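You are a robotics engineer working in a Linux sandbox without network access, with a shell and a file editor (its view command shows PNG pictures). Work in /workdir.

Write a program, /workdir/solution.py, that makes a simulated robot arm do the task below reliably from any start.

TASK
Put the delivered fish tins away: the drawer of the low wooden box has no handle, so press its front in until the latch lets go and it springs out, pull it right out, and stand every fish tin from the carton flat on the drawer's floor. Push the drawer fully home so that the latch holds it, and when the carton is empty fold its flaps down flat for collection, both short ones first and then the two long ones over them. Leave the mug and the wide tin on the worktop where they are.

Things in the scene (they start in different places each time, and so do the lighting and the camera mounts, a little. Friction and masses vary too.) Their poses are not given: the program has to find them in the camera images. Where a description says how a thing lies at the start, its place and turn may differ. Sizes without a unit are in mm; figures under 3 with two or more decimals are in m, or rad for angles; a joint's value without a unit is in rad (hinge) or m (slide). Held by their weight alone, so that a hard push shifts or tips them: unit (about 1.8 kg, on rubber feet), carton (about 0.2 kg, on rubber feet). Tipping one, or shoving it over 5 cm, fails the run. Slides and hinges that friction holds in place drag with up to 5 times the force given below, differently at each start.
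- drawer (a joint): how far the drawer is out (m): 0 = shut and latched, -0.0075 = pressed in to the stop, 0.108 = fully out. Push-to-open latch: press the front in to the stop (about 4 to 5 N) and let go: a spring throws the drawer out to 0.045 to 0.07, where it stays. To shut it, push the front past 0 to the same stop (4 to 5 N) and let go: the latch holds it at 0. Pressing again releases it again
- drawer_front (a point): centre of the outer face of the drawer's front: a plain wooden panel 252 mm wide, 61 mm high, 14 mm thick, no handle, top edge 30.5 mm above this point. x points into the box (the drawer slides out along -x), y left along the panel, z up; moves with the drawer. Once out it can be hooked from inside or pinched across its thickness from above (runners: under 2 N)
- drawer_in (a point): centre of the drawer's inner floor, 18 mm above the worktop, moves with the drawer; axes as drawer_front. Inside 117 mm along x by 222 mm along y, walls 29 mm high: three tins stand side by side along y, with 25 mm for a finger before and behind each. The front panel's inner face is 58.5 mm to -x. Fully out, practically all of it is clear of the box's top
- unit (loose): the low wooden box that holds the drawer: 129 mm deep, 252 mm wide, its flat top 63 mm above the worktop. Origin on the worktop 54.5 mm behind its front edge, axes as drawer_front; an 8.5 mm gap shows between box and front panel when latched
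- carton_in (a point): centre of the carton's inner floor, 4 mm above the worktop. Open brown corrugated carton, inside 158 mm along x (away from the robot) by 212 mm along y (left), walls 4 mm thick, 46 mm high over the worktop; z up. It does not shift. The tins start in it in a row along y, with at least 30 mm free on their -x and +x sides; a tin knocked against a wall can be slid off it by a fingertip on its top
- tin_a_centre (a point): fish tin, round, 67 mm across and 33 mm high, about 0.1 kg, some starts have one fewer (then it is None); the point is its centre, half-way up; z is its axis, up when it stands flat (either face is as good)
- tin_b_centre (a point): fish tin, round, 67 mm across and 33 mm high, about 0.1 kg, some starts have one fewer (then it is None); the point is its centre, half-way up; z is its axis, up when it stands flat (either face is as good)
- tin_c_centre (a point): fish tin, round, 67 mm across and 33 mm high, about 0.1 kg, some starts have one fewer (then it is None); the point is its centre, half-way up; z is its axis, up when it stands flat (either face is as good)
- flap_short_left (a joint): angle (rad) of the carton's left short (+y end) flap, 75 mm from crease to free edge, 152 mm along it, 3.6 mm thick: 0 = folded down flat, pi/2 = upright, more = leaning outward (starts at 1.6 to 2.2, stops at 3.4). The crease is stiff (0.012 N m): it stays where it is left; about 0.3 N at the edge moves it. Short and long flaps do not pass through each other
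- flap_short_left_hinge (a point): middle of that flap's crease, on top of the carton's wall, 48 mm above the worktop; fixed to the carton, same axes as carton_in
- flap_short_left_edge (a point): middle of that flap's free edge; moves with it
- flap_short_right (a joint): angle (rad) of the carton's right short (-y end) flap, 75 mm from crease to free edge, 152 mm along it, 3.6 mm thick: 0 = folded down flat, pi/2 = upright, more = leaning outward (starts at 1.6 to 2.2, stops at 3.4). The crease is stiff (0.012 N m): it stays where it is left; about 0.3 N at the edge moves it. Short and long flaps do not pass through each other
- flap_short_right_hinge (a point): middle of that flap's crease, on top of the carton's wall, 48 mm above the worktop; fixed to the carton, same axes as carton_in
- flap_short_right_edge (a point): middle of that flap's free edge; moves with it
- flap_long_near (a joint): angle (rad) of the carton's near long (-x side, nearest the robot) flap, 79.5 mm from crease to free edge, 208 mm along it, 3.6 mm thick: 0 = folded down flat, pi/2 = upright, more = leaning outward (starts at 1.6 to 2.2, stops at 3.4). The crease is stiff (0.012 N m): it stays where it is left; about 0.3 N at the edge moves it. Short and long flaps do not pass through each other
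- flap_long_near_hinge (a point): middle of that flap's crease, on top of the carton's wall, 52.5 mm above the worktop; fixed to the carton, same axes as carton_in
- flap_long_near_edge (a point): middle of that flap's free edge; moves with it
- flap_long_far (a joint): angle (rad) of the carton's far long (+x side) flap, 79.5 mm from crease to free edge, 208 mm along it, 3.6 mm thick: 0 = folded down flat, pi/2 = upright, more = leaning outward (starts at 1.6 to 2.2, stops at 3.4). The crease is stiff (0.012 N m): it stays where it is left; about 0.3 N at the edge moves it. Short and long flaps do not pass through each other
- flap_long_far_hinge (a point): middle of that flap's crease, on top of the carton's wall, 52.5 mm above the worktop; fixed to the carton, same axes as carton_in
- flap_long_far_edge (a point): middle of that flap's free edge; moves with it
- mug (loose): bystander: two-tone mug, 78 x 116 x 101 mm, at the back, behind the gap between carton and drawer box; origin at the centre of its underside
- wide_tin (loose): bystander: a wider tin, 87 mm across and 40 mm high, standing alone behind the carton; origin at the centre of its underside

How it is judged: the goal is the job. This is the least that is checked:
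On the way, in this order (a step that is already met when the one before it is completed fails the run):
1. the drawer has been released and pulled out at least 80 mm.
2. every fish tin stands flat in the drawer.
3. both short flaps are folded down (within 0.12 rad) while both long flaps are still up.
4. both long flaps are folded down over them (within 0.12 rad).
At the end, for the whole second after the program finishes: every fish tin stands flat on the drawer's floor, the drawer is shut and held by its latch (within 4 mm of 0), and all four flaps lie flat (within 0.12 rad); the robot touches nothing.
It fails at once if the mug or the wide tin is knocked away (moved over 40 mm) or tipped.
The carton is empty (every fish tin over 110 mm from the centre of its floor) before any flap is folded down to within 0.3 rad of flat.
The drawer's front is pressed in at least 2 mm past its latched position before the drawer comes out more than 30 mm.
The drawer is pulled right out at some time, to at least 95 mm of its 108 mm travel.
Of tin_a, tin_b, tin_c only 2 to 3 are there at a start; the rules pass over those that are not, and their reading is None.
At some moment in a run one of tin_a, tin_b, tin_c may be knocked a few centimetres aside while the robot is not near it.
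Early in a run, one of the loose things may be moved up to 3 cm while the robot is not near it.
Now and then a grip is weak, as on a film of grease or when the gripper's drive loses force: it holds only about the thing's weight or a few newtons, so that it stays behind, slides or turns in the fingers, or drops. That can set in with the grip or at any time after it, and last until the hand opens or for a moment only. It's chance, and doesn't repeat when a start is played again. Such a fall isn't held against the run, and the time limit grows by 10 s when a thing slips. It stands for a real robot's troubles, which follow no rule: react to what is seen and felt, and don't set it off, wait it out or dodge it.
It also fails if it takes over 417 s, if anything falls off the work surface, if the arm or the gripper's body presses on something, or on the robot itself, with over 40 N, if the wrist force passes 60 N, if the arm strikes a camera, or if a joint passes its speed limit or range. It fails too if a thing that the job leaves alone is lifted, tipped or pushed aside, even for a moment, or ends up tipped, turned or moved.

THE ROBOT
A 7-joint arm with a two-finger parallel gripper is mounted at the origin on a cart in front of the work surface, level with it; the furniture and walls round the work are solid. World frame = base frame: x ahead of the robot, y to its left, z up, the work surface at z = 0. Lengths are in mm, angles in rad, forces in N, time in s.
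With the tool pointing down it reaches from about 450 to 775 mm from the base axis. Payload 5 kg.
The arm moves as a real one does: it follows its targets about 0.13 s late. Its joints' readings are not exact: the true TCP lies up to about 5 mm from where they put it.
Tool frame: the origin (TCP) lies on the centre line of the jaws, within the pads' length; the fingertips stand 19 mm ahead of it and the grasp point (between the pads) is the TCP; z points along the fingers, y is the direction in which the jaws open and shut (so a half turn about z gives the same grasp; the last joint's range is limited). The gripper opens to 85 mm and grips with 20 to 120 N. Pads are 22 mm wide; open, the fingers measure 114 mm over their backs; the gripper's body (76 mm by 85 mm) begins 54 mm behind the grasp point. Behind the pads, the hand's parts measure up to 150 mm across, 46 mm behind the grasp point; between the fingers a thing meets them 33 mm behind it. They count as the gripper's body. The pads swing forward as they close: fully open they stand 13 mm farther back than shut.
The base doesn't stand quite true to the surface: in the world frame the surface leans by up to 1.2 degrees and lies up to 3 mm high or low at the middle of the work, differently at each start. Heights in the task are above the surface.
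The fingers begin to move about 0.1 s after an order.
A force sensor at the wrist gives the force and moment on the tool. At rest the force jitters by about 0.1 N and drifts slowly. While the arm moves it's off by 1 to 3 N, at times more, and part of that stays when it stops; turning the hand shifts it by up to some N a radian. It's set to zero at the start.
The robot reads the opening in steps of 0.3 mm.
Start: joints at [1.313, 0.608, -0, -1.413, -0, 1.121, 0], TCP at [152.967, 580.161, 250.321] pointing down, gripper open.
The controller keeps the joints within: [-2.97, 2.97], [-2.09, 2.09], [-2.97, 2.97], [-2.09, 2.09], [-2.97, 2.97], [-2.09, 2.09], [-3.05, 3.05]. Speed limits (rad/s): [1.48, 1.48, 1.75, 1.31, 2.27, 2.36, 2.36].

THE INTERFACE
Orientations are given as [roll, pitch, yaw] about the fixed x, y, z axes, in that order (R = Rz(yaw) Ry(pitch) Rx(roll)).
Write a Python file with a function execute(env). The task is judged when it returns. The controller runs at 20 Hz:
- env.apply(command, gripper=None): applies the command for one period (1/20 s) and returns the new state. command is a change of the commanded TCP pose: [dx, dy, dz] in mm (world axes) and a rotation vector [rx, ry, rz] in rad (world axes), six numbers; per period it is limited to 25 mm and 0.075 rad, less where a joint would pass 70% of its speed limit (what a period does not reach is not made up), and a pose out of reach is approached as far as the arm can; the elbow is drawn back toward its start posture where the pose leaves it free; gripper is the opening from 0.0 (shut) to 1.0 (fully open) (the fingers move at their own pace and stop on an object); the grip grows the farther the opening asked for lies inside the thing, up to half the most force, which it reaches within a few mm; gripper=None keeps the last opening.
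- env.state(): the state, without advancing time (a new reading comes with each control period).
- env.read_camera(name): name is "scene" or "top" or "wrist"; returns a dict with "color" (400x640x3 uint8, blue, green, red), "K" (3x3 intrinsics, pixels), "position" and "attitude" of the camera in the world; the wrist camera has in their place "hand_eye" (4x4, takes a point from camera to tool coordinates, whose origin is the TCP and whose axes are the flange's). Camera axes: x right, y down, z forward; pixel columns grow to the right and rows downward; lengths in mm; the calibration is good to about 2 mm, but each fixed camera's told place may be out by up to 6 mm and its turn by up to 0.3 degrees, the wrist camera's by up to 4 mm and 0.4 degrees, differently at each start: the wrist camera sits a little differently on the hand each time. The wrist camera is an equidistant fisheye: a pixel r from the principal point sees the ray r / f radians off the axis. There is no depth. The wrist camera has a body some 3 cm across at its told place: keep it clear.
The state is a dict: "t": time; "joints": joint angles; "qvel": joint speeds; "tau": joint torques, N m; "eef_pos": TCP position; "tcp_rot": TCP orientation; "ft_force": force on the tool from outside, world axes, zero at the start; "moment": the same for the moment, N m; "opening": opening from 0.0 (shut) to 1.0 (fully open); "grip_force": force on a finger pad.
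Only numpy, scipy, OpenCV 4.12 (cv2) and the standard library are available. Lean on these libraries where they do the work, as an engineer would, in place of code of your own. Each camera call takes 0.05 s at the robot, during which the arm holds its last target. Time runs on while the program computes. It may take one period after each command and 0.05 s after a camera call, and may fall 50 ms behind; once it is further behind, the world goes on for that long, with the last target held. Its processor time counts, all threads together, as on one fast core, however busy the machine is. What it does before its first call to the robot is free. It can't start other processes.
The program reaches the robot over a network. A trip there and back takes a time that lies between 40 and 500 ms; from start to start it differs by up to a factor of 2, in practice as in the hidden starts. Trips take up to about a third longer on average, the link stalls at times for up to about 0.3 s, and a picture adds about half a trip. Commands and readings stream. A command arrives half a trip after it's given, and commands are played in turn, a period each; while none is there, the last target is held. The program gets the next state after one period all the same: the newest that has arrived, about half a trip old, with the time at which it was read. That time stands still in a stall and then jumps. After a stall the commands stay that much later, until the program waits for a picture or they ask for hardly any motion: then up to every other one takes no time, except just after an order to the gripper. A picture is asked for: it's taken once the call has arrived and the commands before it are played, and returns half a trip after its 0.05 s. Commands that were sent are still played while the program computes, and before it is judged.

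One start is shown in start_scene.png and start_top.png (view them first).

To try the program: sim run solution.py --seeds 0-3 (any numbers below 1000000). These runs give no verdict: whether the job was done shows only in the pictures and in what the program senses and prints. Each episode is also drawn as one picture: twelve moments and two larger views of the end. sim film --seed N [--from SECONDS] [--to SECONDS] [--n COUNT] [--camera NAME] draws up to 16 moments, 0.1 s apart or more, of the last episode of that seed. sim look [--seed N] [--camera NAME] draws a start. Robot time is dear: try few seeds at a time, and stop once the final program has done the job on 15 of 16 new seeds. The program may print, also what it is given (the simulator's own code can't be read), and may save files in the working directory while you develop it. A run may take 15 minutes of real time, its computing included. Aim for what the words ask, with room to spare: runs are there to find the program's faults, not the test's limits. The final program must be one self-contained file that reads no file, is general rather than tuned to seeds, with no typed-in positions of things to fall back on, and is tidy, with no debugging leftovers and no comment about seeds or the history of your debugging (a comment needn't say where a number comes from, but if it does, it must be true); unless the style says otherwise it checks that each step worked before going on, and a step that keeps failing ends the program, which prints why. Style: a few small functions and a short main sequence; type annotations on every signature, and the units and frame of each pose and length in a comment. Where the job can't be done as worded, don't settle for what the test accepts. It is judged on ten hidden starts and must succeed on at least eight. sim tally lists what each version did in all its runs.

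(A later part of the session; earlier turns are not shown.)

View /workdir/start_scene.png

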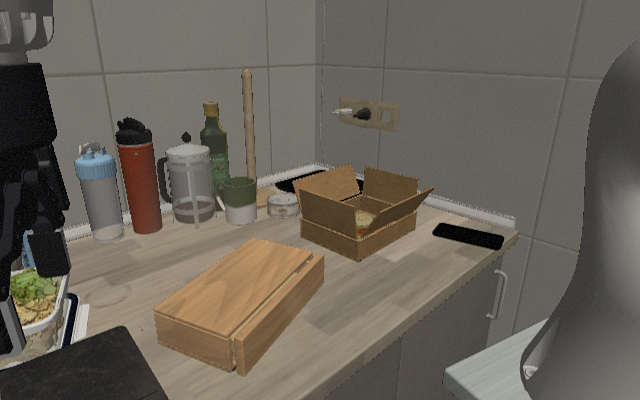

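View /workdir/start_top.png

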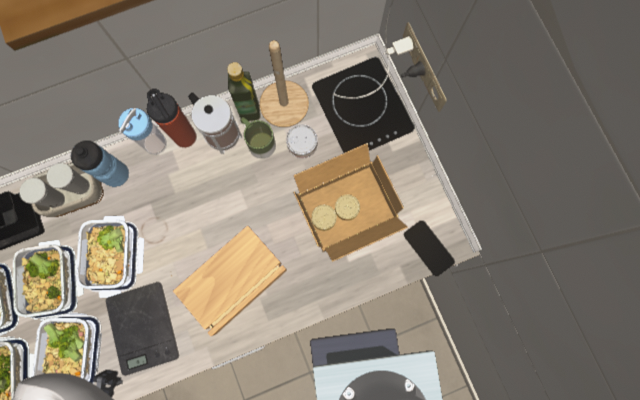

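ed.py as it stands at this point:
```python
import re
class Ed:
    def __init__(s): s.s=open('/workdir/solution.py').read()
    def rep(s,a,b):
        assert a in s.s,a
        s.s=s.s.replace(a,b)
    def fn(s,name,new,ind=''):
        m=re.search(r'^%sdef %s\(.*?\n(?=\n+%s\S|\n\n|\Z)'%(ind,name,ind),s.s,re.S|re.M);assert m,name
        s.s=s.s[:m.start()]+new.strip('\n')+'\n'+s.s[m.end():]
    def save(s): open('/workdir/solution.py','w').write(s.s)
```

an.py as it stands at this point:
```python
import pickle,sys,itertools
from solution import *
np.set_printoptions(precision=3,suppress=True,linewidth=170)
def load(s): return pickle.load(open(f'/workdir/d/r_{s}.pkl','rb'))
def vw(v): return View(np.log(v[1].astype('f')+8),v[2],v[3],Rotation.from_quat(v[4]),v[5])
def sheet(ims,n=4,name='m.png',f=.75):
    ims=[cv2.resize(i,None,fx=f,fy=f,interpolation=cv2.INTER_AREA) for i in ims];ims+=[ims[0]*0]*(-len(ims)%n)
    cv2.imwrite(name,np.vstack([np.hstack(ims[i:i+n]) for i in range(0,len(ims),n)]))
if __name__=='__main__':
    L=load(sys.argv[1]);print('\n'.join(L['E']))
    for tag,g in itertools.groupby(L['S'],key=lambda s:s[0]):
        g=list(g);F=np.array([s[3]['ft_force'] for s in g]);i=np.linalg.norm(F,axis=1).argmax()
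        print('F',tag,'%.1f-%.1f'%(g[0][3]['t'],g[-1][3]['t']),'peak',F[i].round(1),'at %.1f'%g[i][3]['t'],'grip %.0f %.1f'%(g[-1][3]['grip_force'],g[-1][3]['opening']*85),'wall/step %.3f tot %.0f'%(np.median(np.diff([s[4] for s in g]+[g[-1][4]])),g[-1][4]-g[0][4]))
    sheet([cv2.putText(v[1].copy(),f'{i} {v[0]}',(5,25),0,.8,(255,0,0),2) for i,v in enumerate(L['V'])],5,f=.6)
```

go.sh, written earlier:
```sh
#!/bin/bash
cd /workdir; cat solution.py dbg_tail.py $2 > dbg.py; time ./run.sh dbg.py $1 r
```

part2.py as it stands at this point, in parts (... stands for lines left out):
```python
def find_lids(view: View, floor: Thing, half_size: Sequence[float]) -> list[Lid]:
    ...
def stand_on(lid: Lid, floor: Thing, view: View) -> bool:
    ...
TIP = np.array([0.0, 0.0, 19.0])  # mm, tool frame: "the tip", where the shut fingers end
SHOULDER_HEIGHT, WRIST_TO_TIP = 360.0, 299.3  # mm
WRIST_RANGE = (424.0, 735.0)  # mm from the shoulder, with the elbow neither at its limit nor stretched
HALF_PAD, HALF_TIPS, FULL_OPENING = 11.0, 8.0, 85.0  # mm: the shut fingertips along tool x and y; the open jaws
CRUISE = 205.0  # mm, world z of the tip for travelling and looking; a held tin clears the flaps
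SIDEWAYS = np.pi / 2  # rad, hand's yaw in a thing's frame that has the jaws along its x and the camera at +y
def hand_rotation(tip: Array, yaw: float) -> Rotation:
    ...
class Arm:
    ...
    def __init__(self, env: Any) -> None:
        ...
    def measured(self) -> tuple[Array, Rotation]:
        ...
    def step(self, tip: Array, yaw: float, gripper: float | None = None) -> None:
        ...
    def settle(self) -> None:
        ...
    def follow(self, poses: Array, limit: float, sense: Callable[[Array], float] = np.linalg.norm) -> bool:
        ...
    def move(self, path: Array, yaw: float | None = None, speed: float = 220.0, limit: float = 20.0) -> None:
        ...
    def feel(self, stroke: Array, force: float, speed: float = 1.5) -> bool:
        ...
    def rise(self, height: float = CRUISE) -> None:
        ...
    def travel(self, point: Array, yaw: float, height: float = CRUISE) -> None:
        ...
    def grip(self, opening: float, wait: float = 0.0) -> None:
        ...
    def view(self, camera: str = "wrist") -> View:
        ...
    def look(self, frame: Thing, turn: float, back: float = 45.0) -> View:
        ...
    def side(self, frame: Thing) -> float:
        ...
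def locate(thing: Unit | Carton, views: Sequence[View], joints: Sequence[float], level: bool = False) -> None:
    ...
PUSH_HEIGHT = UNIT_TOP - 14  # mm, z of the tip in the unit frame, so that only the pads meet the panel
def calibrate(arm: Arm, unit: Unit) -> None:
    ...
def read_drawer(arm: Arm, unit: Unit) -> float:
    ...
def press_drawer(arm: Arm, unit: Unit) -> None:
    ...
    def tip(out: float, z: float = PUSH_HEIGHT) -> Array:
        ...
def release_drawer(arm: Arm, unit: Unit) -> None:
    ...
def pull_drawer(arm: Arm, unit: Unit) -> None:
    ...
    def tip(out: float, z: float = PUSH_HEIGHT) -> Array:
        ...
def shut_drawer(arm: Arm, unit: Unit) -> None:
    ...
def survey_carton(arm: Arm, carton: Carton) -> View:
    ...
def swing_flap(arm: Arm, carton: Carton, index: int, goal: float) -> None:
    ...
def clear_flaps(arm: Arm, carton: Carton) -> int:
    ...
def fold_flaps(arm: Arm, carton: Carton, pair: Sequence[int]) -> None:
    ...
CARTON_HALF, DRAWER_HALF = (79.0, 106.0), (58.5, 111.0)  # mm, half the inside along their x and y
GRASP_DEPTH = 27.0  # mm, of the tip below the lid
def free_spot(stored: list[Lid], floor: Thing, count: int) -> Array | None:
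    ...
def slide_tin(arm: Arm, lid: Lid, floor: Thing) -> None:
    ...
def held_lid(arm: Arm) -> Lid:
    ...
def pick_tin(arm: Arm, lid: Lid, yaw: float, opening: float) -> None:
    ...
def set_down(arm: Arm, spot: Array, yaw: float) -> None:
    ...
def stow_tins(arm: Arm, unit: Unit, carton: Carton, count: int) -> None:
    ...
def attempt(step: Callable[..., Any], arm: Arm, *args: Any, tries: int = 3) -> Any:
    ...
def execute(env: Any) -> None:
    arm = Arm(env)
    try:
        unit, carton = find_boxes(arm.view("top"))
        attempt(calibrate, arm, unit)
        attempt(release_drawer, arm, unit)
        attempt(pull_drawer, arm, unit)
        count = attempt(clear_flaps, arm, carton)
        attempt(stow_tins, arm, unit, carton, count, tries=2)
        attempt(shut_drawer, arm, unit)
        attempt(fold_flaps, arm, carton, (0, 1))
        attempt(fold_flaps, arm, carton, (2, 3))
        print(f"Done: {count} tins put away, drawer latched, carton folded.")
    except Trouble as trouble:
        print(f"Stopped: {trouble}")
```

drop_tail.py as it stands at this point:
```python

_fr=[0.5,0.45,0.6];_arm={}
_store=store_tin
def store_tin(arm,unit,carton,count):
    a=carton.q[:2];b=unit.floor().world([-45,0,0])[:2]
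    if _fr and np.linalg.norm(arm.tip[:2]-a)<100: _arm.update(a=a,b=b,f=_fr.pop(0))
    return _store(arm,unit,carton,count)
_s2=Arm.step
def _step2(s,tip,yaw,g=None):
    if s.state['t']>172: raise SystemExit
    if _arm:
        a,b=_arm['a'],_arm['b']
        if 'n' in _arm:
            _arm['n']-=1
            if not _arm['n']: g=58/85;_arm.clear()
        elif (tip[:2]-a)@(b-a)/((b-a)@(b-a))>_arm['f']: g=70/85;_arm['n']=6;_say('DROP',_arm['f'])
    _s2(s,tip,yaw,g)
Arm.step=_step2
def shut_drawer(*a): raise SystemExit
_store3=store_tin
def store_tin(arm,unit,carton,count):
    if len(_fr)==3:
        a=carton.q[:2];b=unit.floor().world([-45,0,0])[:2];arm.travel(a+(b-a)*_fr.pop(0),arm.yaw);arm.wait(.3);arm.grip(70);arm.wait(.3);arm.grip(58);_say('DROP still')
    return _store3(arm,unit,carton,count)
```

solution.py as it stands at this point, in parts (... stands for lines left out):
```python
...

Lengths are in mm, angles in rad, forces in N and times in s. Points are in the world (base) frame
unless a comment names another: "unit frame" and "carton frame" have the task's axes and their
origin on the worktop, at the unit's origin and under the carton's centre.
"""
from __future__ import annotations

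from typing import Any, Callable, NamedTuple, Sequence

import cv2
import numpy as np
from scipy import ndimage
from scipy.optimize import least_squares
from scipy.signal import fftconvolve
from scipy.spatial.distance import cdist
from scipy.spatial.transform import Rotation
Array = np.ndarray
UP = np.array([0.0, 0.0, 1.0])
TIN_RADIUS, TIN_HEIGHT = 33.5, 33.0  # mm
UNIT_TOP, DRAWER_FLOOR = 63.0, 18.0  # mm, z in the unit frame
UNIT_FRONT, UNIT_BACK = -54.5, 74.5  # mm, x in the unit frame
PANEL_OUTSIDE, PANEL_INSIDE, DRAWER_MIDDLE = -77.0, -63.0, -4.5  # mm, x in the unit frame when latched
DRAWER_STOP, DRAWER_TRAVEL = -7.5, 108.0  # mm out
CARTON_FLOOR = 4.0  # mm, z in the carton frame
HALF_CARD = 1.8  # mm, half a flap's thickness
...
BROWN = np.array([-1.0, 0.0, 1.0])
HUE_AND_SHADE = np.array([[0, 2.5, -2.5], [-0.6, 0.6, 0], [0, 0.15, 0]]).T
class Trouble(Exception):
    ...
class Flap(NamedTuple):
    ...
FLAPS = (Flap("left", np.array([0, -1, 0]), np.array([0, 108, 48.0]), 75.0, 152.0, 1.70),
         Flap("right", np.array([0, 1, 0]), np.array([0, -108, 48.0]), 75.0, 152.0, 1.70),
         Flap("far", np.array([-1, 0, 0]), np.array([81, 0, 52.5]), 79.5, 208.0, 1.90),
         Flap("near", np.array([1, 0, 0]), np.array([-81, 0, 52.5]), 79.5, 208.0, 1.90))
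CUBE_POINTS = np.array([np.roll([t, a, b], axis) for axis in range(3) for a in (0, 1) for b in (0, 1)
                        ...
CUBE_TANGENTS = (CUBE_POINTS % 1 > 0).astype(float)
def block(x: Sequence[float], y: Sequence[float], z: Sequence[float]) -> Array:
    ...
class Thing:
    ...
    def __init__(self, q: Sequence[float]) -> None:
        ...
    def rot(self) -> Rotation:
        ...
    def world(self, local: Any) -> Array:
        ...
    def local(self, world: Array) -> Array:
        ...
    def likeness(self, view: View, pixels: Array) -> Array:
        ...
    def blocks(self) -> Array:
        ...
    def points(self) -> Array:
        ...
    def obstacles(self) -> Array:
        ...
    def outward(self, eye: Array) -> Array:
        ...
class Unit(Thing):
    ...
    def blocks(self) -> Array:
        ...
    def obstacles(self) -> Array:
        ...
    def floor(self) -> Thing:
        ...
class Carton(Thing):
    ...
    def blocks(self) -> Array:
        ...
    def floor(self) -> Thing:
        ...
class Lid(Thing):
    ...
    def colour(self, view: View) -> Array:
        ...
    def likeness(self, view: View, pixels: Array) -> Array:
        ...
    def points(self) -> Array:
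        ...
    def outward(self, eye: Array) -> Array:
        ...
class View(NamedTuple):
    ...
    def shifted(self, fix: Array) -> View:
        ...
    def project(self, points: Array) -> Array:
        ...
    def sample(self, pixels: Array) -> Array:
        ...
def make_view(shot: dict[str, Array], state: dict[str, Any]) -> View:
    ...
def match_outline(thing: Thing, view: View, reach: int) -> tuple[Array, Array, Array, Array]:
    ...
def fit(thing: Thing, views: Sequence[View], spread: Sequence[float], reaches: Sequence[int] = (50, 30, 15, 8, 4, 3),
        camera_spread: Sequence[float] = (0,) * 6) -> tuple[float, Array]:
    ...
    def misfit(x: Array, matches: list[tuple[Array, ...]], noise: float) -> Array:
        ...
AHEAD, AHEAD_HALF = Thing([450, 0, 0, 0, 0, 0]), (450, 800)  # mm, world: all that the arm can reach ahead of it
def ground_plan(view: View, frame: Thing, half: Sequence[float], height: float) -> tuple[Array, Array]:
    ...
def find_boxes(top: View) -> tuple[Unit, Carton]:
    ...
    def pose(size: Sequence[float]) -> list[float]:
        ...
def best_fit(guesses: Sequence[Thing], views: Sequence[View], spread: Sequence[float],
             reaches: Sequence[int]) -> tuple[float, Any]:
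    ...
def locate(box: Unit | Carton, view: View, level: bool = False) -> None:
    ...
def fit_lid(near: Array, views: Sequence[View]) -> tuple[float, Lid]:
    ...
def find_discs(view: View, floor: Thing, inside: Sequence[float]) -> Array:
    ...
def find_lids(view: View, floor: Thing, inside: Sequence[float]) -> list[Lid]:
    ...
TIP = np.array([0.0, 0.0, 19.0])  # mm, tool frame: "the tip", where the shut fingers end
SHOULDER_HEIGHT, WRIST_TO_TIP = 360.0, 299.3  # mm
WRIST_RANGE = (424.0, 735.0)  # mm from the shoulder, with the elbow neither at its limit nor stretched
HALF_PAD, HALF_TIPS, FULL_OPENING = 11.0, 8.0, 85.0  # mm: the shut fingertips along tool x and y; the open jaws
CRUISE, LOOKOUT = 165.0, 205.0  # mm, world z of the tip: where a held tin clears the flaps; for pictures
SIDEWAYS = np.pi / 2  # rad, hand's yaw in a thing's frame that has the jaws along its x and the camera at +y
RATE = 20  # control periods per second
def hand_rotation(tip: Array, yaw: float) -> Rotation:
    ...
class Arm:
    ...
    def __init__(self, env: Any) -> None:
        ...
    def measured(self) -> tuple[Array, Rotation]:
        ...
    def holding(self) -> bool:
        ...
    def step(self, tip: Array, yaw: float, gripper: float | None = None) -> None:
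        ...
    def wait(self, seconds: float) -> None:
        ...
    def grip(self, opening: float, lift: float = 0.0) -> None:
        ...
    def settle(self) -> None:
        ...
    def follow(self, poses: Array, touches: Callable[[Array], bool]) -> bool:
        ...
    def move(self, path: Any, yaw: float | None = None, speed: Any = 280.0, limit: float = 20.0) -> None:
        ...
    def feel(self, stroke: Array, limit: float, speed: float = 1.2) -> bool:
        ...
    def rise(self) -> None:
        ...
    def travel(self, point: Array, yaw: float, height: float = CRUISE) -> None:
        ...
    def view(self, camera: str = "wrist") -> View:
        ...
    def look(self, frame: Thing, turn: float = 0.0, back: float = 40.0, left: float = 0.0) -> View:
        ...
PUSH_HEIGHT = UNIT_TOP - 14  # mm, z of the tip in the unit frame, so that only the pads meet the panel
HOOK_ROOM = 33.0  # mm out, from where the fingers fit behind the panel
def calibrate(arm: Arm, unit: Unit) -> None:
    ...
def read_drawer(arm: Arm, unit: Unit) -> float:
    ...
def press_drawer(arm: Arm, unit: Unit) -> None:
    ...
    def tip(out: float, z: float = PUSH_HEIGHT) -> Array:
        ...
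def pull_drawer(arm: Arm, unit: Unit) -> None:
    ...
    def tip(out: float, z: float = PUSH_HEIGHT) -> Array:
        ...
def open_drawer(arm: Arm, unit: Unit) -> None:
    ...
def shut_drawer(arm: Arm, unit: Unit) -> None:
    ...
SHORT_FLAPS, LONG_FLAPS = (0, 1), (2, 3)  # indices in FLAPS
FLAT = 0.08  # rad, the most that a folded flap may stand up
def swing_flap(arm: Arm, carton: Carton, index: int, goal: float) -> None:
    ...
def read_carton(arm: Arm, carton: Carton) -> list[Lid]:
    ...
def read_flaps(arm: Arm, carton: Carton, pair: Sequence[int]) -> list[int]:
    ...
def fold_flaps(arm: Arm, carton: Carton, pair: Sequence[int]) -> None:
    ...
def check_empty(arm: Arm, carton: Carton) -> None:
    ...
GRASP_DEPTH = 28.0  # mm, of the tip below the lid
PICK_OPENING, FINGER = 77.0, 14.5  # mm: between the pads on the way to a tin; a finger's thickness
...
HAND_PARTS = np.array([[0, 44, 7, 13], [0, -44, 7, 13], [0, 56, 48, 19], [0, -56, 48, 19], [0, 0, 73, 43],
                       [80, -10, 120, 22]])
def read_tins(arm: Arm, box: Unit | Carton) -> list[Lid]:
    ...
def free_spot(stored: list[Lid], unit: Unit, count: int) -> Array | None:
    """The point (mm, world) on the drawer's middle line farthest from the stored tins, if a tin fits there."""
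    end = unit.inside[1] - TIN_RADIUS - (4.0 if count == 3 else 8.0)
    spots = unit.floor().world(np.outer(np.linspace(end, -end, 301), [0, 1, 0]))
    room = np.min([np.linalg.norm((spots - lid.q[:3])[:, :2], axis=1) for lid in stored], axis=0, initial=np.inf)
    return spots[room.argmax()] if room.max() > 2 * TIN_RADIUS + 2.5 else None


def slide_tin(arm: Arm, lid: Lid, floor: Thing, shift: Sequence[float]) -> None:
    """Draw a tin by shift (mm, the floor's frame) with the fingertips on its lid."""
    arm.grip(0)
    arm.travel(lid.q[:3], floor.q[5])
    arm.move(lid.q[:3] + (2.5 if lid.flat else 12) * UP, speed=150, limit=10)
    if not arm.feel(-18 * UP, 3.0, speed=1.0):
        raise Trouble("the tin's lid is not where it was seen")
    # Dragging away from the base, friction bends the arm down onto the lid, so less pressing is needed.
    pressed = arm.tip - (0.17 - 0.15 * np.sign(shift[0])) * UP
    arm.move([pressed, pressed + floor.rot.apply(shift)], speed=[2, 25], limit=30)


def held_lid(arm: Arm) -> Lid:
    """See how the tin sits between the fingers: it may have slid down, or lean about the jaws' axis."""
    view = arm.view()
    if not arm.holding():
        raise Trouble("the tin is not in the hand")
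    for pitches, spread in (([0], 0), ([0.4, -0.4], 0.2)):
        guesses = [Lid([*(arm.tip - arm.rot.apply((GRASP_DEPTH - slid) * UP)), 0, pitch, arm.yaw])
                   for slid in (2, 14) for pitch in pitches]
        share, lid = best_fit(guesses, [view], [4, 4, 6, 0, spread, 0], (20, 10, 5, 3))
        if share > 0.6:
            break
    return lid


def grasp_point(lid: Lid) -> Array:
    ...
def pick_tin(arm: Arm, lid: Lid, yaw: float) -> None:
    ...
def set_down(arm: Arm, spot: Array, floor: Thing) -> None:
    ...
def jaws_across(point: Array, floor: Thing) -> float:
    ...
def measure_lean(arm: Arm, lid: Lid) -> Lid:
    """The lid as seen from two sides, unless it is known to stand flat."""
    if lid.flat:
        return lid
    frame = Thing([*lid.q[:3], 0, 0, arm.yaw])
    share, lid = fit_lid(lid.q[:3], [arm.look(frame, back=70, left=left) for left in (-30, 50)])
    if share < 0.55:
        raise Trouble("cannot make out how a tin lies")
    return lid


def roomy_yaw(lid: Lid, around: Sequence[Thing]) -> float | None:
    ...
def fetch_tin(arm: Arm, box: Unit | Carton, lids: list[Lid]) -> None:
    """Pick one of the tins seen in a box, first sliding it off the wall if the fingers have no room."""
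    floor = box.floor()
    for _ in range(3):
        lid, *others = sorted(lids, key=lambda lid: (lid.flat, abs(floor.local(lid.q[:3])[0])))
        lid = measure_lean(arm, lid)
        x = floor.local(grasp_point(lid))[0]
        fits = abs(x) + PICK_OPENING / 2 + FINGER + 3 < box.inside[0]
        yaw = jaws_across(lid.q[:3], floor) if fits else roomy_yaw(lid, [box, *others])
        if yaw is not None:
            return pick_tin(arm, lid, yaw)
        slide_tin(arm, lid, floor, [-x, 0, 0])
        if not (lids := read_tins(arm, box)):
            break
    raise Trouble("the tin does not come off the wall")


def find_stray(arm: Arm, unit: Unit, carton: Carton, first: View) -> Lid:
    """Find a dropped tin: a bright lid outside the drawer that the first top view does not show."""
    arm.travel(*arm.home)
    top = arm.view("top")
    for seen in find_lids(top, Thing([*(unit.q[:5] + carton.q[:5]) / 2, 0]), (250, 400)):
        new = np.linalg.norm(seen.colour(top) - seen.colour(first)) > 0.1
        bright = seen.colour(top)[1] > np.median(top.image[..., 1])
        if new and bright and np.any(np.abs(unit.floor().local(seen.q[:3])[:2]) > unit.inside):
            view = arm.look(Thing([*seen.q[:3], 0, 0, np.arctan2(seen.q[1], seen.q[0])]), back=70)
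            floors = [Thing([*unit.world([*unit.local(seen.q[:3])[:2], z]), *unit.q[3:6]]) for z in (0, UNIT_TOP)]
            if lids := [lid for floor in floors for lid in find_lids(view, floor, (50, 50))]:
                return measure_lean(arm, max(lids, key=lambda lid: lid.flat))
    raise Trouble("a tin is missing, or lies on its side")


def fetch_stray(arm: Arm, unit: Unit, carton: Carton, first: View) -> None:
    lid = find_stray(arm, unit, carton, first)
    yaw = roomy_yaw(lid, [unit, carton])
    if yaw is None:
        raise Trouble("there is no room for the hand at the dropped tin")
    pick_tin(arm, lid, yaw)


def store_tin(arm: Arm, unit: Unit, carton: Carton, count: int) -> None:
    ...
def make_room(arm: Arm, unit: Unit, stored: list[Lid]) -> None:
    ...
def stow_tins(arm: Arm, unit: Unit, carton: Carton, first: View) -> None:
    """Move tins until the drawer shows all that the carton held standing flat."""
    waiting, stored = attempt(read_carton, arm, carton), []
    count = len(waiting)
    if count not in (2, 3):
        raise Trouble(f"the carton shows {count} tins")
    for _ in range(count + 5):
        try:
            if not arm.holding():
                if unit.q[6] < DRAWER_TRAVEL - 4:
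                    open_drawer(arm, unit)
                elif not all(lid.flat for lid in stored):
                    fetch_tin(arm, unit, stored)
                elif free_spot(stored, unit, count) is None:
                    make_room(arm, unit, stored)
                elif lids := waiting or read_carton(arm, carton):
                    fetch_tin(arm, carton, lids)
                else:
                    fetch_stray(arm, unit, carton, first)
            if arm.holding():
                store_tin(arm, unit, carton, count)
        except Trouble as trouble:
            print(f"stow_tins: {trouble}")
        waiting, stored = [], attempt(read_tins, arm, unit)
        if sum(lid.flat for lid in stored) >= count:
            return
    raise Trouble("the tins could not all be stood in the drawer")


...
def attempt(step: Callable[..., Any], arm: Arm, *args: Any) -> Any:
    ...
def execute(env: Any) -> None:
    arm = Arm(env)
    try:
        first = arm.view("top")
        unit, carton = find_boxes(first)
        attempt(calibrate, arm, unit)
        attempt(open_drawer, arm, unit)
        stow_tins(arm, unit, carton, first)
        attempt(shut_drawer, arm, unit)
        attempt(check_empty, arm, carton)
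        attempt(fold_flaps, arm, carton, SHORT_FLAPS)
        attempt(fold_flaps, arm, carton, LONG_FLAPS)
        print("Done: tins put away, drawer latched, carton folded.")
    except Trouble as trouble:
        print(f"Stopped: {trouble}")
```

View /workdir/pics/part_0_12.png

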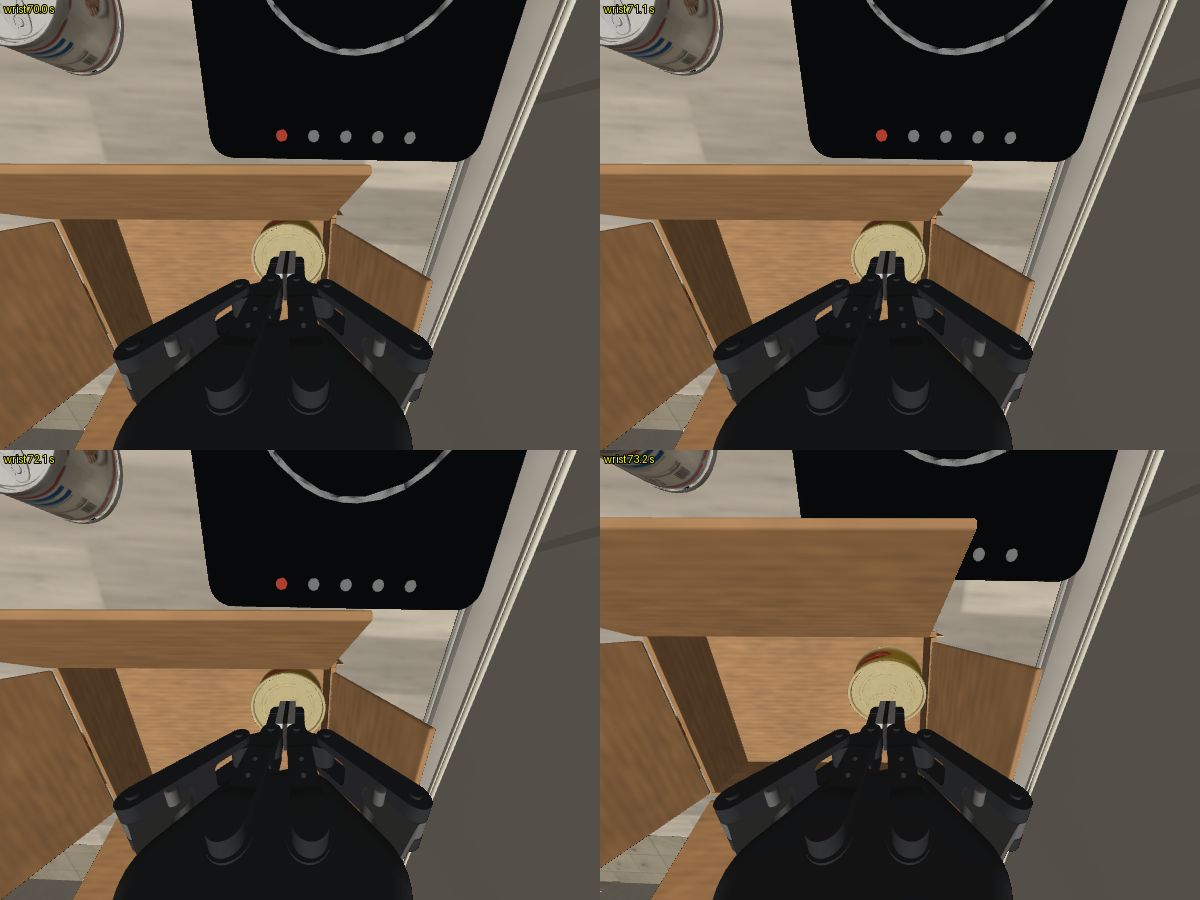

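```bash
cd /workdir; export OMP_NUM_THREADS=1; python3 - <<'E'
from ed import Ed
e=Ed()
e.fn('slide_tin','''
def slide_tin(arm: Arm, lid: Lid, floor: Thing, shift: Sequence[float]) -> None:
    """Draw a tin by shift (mm, the floor's frame) with the fingertips on the rear of its lid, lest it tip."""
    stroke = floor.rot.apply(shift)
    rear = lid.q[:3] - 13 * lid.flat * stroke / np.linalg.norm(stroke)
    arm.grip(0)
    arm.travel(rear, floor.q[5])
    arm.move(rear + (2.5 if lid.flat else 12) * UP, speed=150, limit=10)
    if not arm.feel(-18 * UP, 3.0, speed=1.0):
        raise Trouble("the tin's lid is not where it was seen")
    # Friction bends the arm off the lid when it drags toward the base, and onto it when it drags away.
    pressed = arm.tip - np.interp(np.sign(shift[0]), (-1, 0, 1), (0.45, 0.12, 0.03)) * UP
    with suppress(Trouble):  # if the tin sticks, the next look shows how far it came
        arm.move([pressed, pressed + stroke], speed=[2, 9], limit=18)
''')
e.rep("from typing","from contextlib import suppress\nfrom typing")
e.rep("x = floor.local(grasp_point(lid))[0]","x, y, _ = floor.local(grasp_point(lid))")
e.rep("[-x, 0, 0])","[-0.75 * x, -0.15 * y, 0])")
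e.fn('find_stray','''
def find_stray(arm: Arm, unit: Unit, carton: Carton) -> Lid:
    """Find a dropped tin, on the worktop round the way from carton to drawer or on top of the unit."""
    x, y, z = (unit.floor().world(-DRAWER_FLOOR * UP) + carton.q[:3]) / 2
    worktop = Thing([x, y, z, *(unit.q[3:5] + carton.q[3:5]) / 2, np.arctan2(y, x)])
    unit_top = Thing([*unit.world([(UNIT_FRONT + UNIT_BACK) / 2, 0, UNIT_TOP]), *unit.q[3:6]])
    for floor, inside in ((worktop, (140, 300)), (unit_top, (65, 126))):
        view = arm.look(floor)
        for lid in find_lids(view, floor, inside):
            dark = lid.colour(view)[1] < np.median(view.image[..., 1]) - 0.5  # the mug
            behind = floor is worktop and carton.local(lid.q[:3])[0] > 120  # the wide tin
            if not dark and not behind and np.any(np.abs(unit.floor().local(lid.q[:3])[:2]) > unit.inside):
                return measure_lean(arm, lid)
    raise Trouble("a tin is missing, or lies on its side")
''')
e.fn('fetch_stray','''
def fetch_stray(arm: Arm, unit: Unit, carton: Carton) -> None:
    """Pick up a dropped tin, raising the nearest flap if that hangs over it."""
    lid = find_stray(arm, unit, carton)
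    if roomy_yaw(lid, [unit, carton]) is None:
        swing_flap(arm, carton, cdist([flap.hinge for flap in FLAPS], [carton.local(lid.q[:3])]).argmin(), 1.3)
        arm.rise()
    if (yaw := roomy_yaw(lid, [unit, carton])) is None:
        raise Trouble("there is no room for the hand at the dropped tin")
    pick_tin(arm, lid, yaw)
''')
e.rep(", first: View","");e.rep("carton, first)","carton)")
e.rep('''        first = arm.view("top")
        unit, carton = find_boxes(first)''','''        unit, carton = find_boxes(arm.view("top"))''')
import re
e.s=re.sub(r"        self.home = .*\n","",e.s)
e.rep('''        if share > 0.6:
            break
    return lid
''','''        if share > 0.55:
            return lid
    raise Trouble("cannot see how the tin sits in the hand")
''')
e.rep('''how a tin lies")
''','''how a tin lies")
    if lid.rot.apply(UP)[2] < 0.5:
        raise Trouble("a tin lies on its side")
''')
e.save()
E
sed -i 's/^_fr=.*;_arm/_fr=[0.5,9,9];_arm/' drop_tail.py; sed -i 's/if len(_fr)==3:/if len(_fr)==3 and 1:/' drop_tail.py
./go.sh 12 drop_tail.py; for s in 12; do python3 an.py $s | grep "feel\|> [fsp]\|TROUB\|DROP\|F slide\|F pick"; done; python3 - <<'E'
from an import *
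for s in [s for s in load(12)['S'] if s[0]=='slide_tin'][-90::5]: print('%.2f'%s[3]['t'],s[1].round(2),s[3]['ft_force'].round(1))
E
```

View /workdir/m.png

```text
seed 12: ran (151.37 s, 5.22 s of it while the program computed)
  peaks (forces smoothed over 0.04 s; joint_speed as a share of its limit): {'wrist_N': 21.38, 'joint_speed': 0.61}
  printed:
    stow_tins: the tin fell on the way
    stow_tins: a tin is missing, or lies on its side
    stow_tins: a tin is missing, or lies on its side
    stow_tins: a tin is missing, or lies on its side
    stow_tins: a tin is missing, or lies on its side
    stow_tins: a tin is missing, or lies on its side
    Stopped: the tins could not all be stood in the drawer
    KEY 87254416 wall 507
seed 12 drawn, picture: /workdir/pics/film_30_12.png
1 run
17.8   feel True 8.34 [401.968 344.908  62.57 ]
20.1 > press_drawer
26.7   feel True 2.43 [351.748 312.256  47.765]
30.2 > pull_drawer
37.2   feel True 2.92 [284.198 268.874  46.849]
39.8 > stow_tins
42.8 > swing_flap
49.2 > pick_tin
57.4 DROP still
64.6 > slide_tin
71.5   feel True 2.64 [632.665 -85.914  43.964]
77.8 > pick_tin
86.8 > set_down
95.2   feel True 1.89 [288.176 352.741  21.919]
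102.3 > find_stray
107.3 TROUBLE find_stray a tin is missing, or lies on its side
112.6 > find_stray
117.7 TROUBLE find_stray a tin is missing, or lies on its side
122.9 > find_stray
127.7 TROUBLE find_stray a tin is missing, or lies on its side
132.9 > find_stray
137.7 TROUBLE find_stray a tin is missing, or lies on its side
142.8 > find_stray
147.4 TROUBLE find_stray a tin is missing, or lies on its side
149.7 TROUBLE stow_tins the tins could not all be stood in the drawer
F pick_tin 49.4-54.1 peak [-1.4 -0.2  2.2] at 53.8 grip 66 63.9 wall/step 0.159 tot 20
F slide_tin 64.8-75.3 peak [-2.6  1.3 11.3] at 71.4 grip 3 0.0 wall/step 0.138 tot 29
F pick_tin 77.9-82.2 peak [-0.7  1.2 -1.9] at 80.0 grip 66 63.9 wall/step 0.138 tot 17
70.91 [632.56 -85.93  43.4 ] [-0.9  0.8  3.3]
71.16 [632.66 -85.91  43.96] [-1.6  1.1  7.8]
71.41 [632.66 -85.91  43.96] [-2.1  1.2  6.6]
71.65 [632.66 -85.91  43.88] [-1.   0.8  1.5]
71.90 [632.15 -85.88  43.57] [-1.   0.9  1.6]
72.15 [630.19 -85.77  43.47] [-1.1  1.   3.8]
72.41 [627.95 -85.65  43.42] [3.1 0.4 5.8]
72.66 [625.7  -85.52  43.38] [4.4 0.1 5.5]
72.91 [623.46 -85.39  43.33] [4.4 0.  6.1]
73.16 [621.21 -85.26  43.29] [4.7 0.1 6.1]
73.40 [618.96 -85.14  43.25] [ 4.4 -0.   5.8]
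73.65 [616.72 -85.01  43.2 ] [ 4.2 -0.2  6.3]
73.91 [614.47 -84.88  43.16] [ 4.3 -0.1  6.8]
74.16 [612.23 -84.75  43.11] [ 4.5 -0.5  6.6]
74.41 [609.98 -84.63  43.07] [ 4.8 -0.1  6.3]
74.65 [607.73 -84.5   43.03] [ 4.8 -0.1  6.7]
74.90 [605.49 -84.37  42.98] [ 4.4 -0.4  6.6]
75.15 [603.52 -84.26  42.94] [ 4.2 -0.6  6.7]

real	8m44.625s
user	0m0.145s
sys	0m0.030s
```

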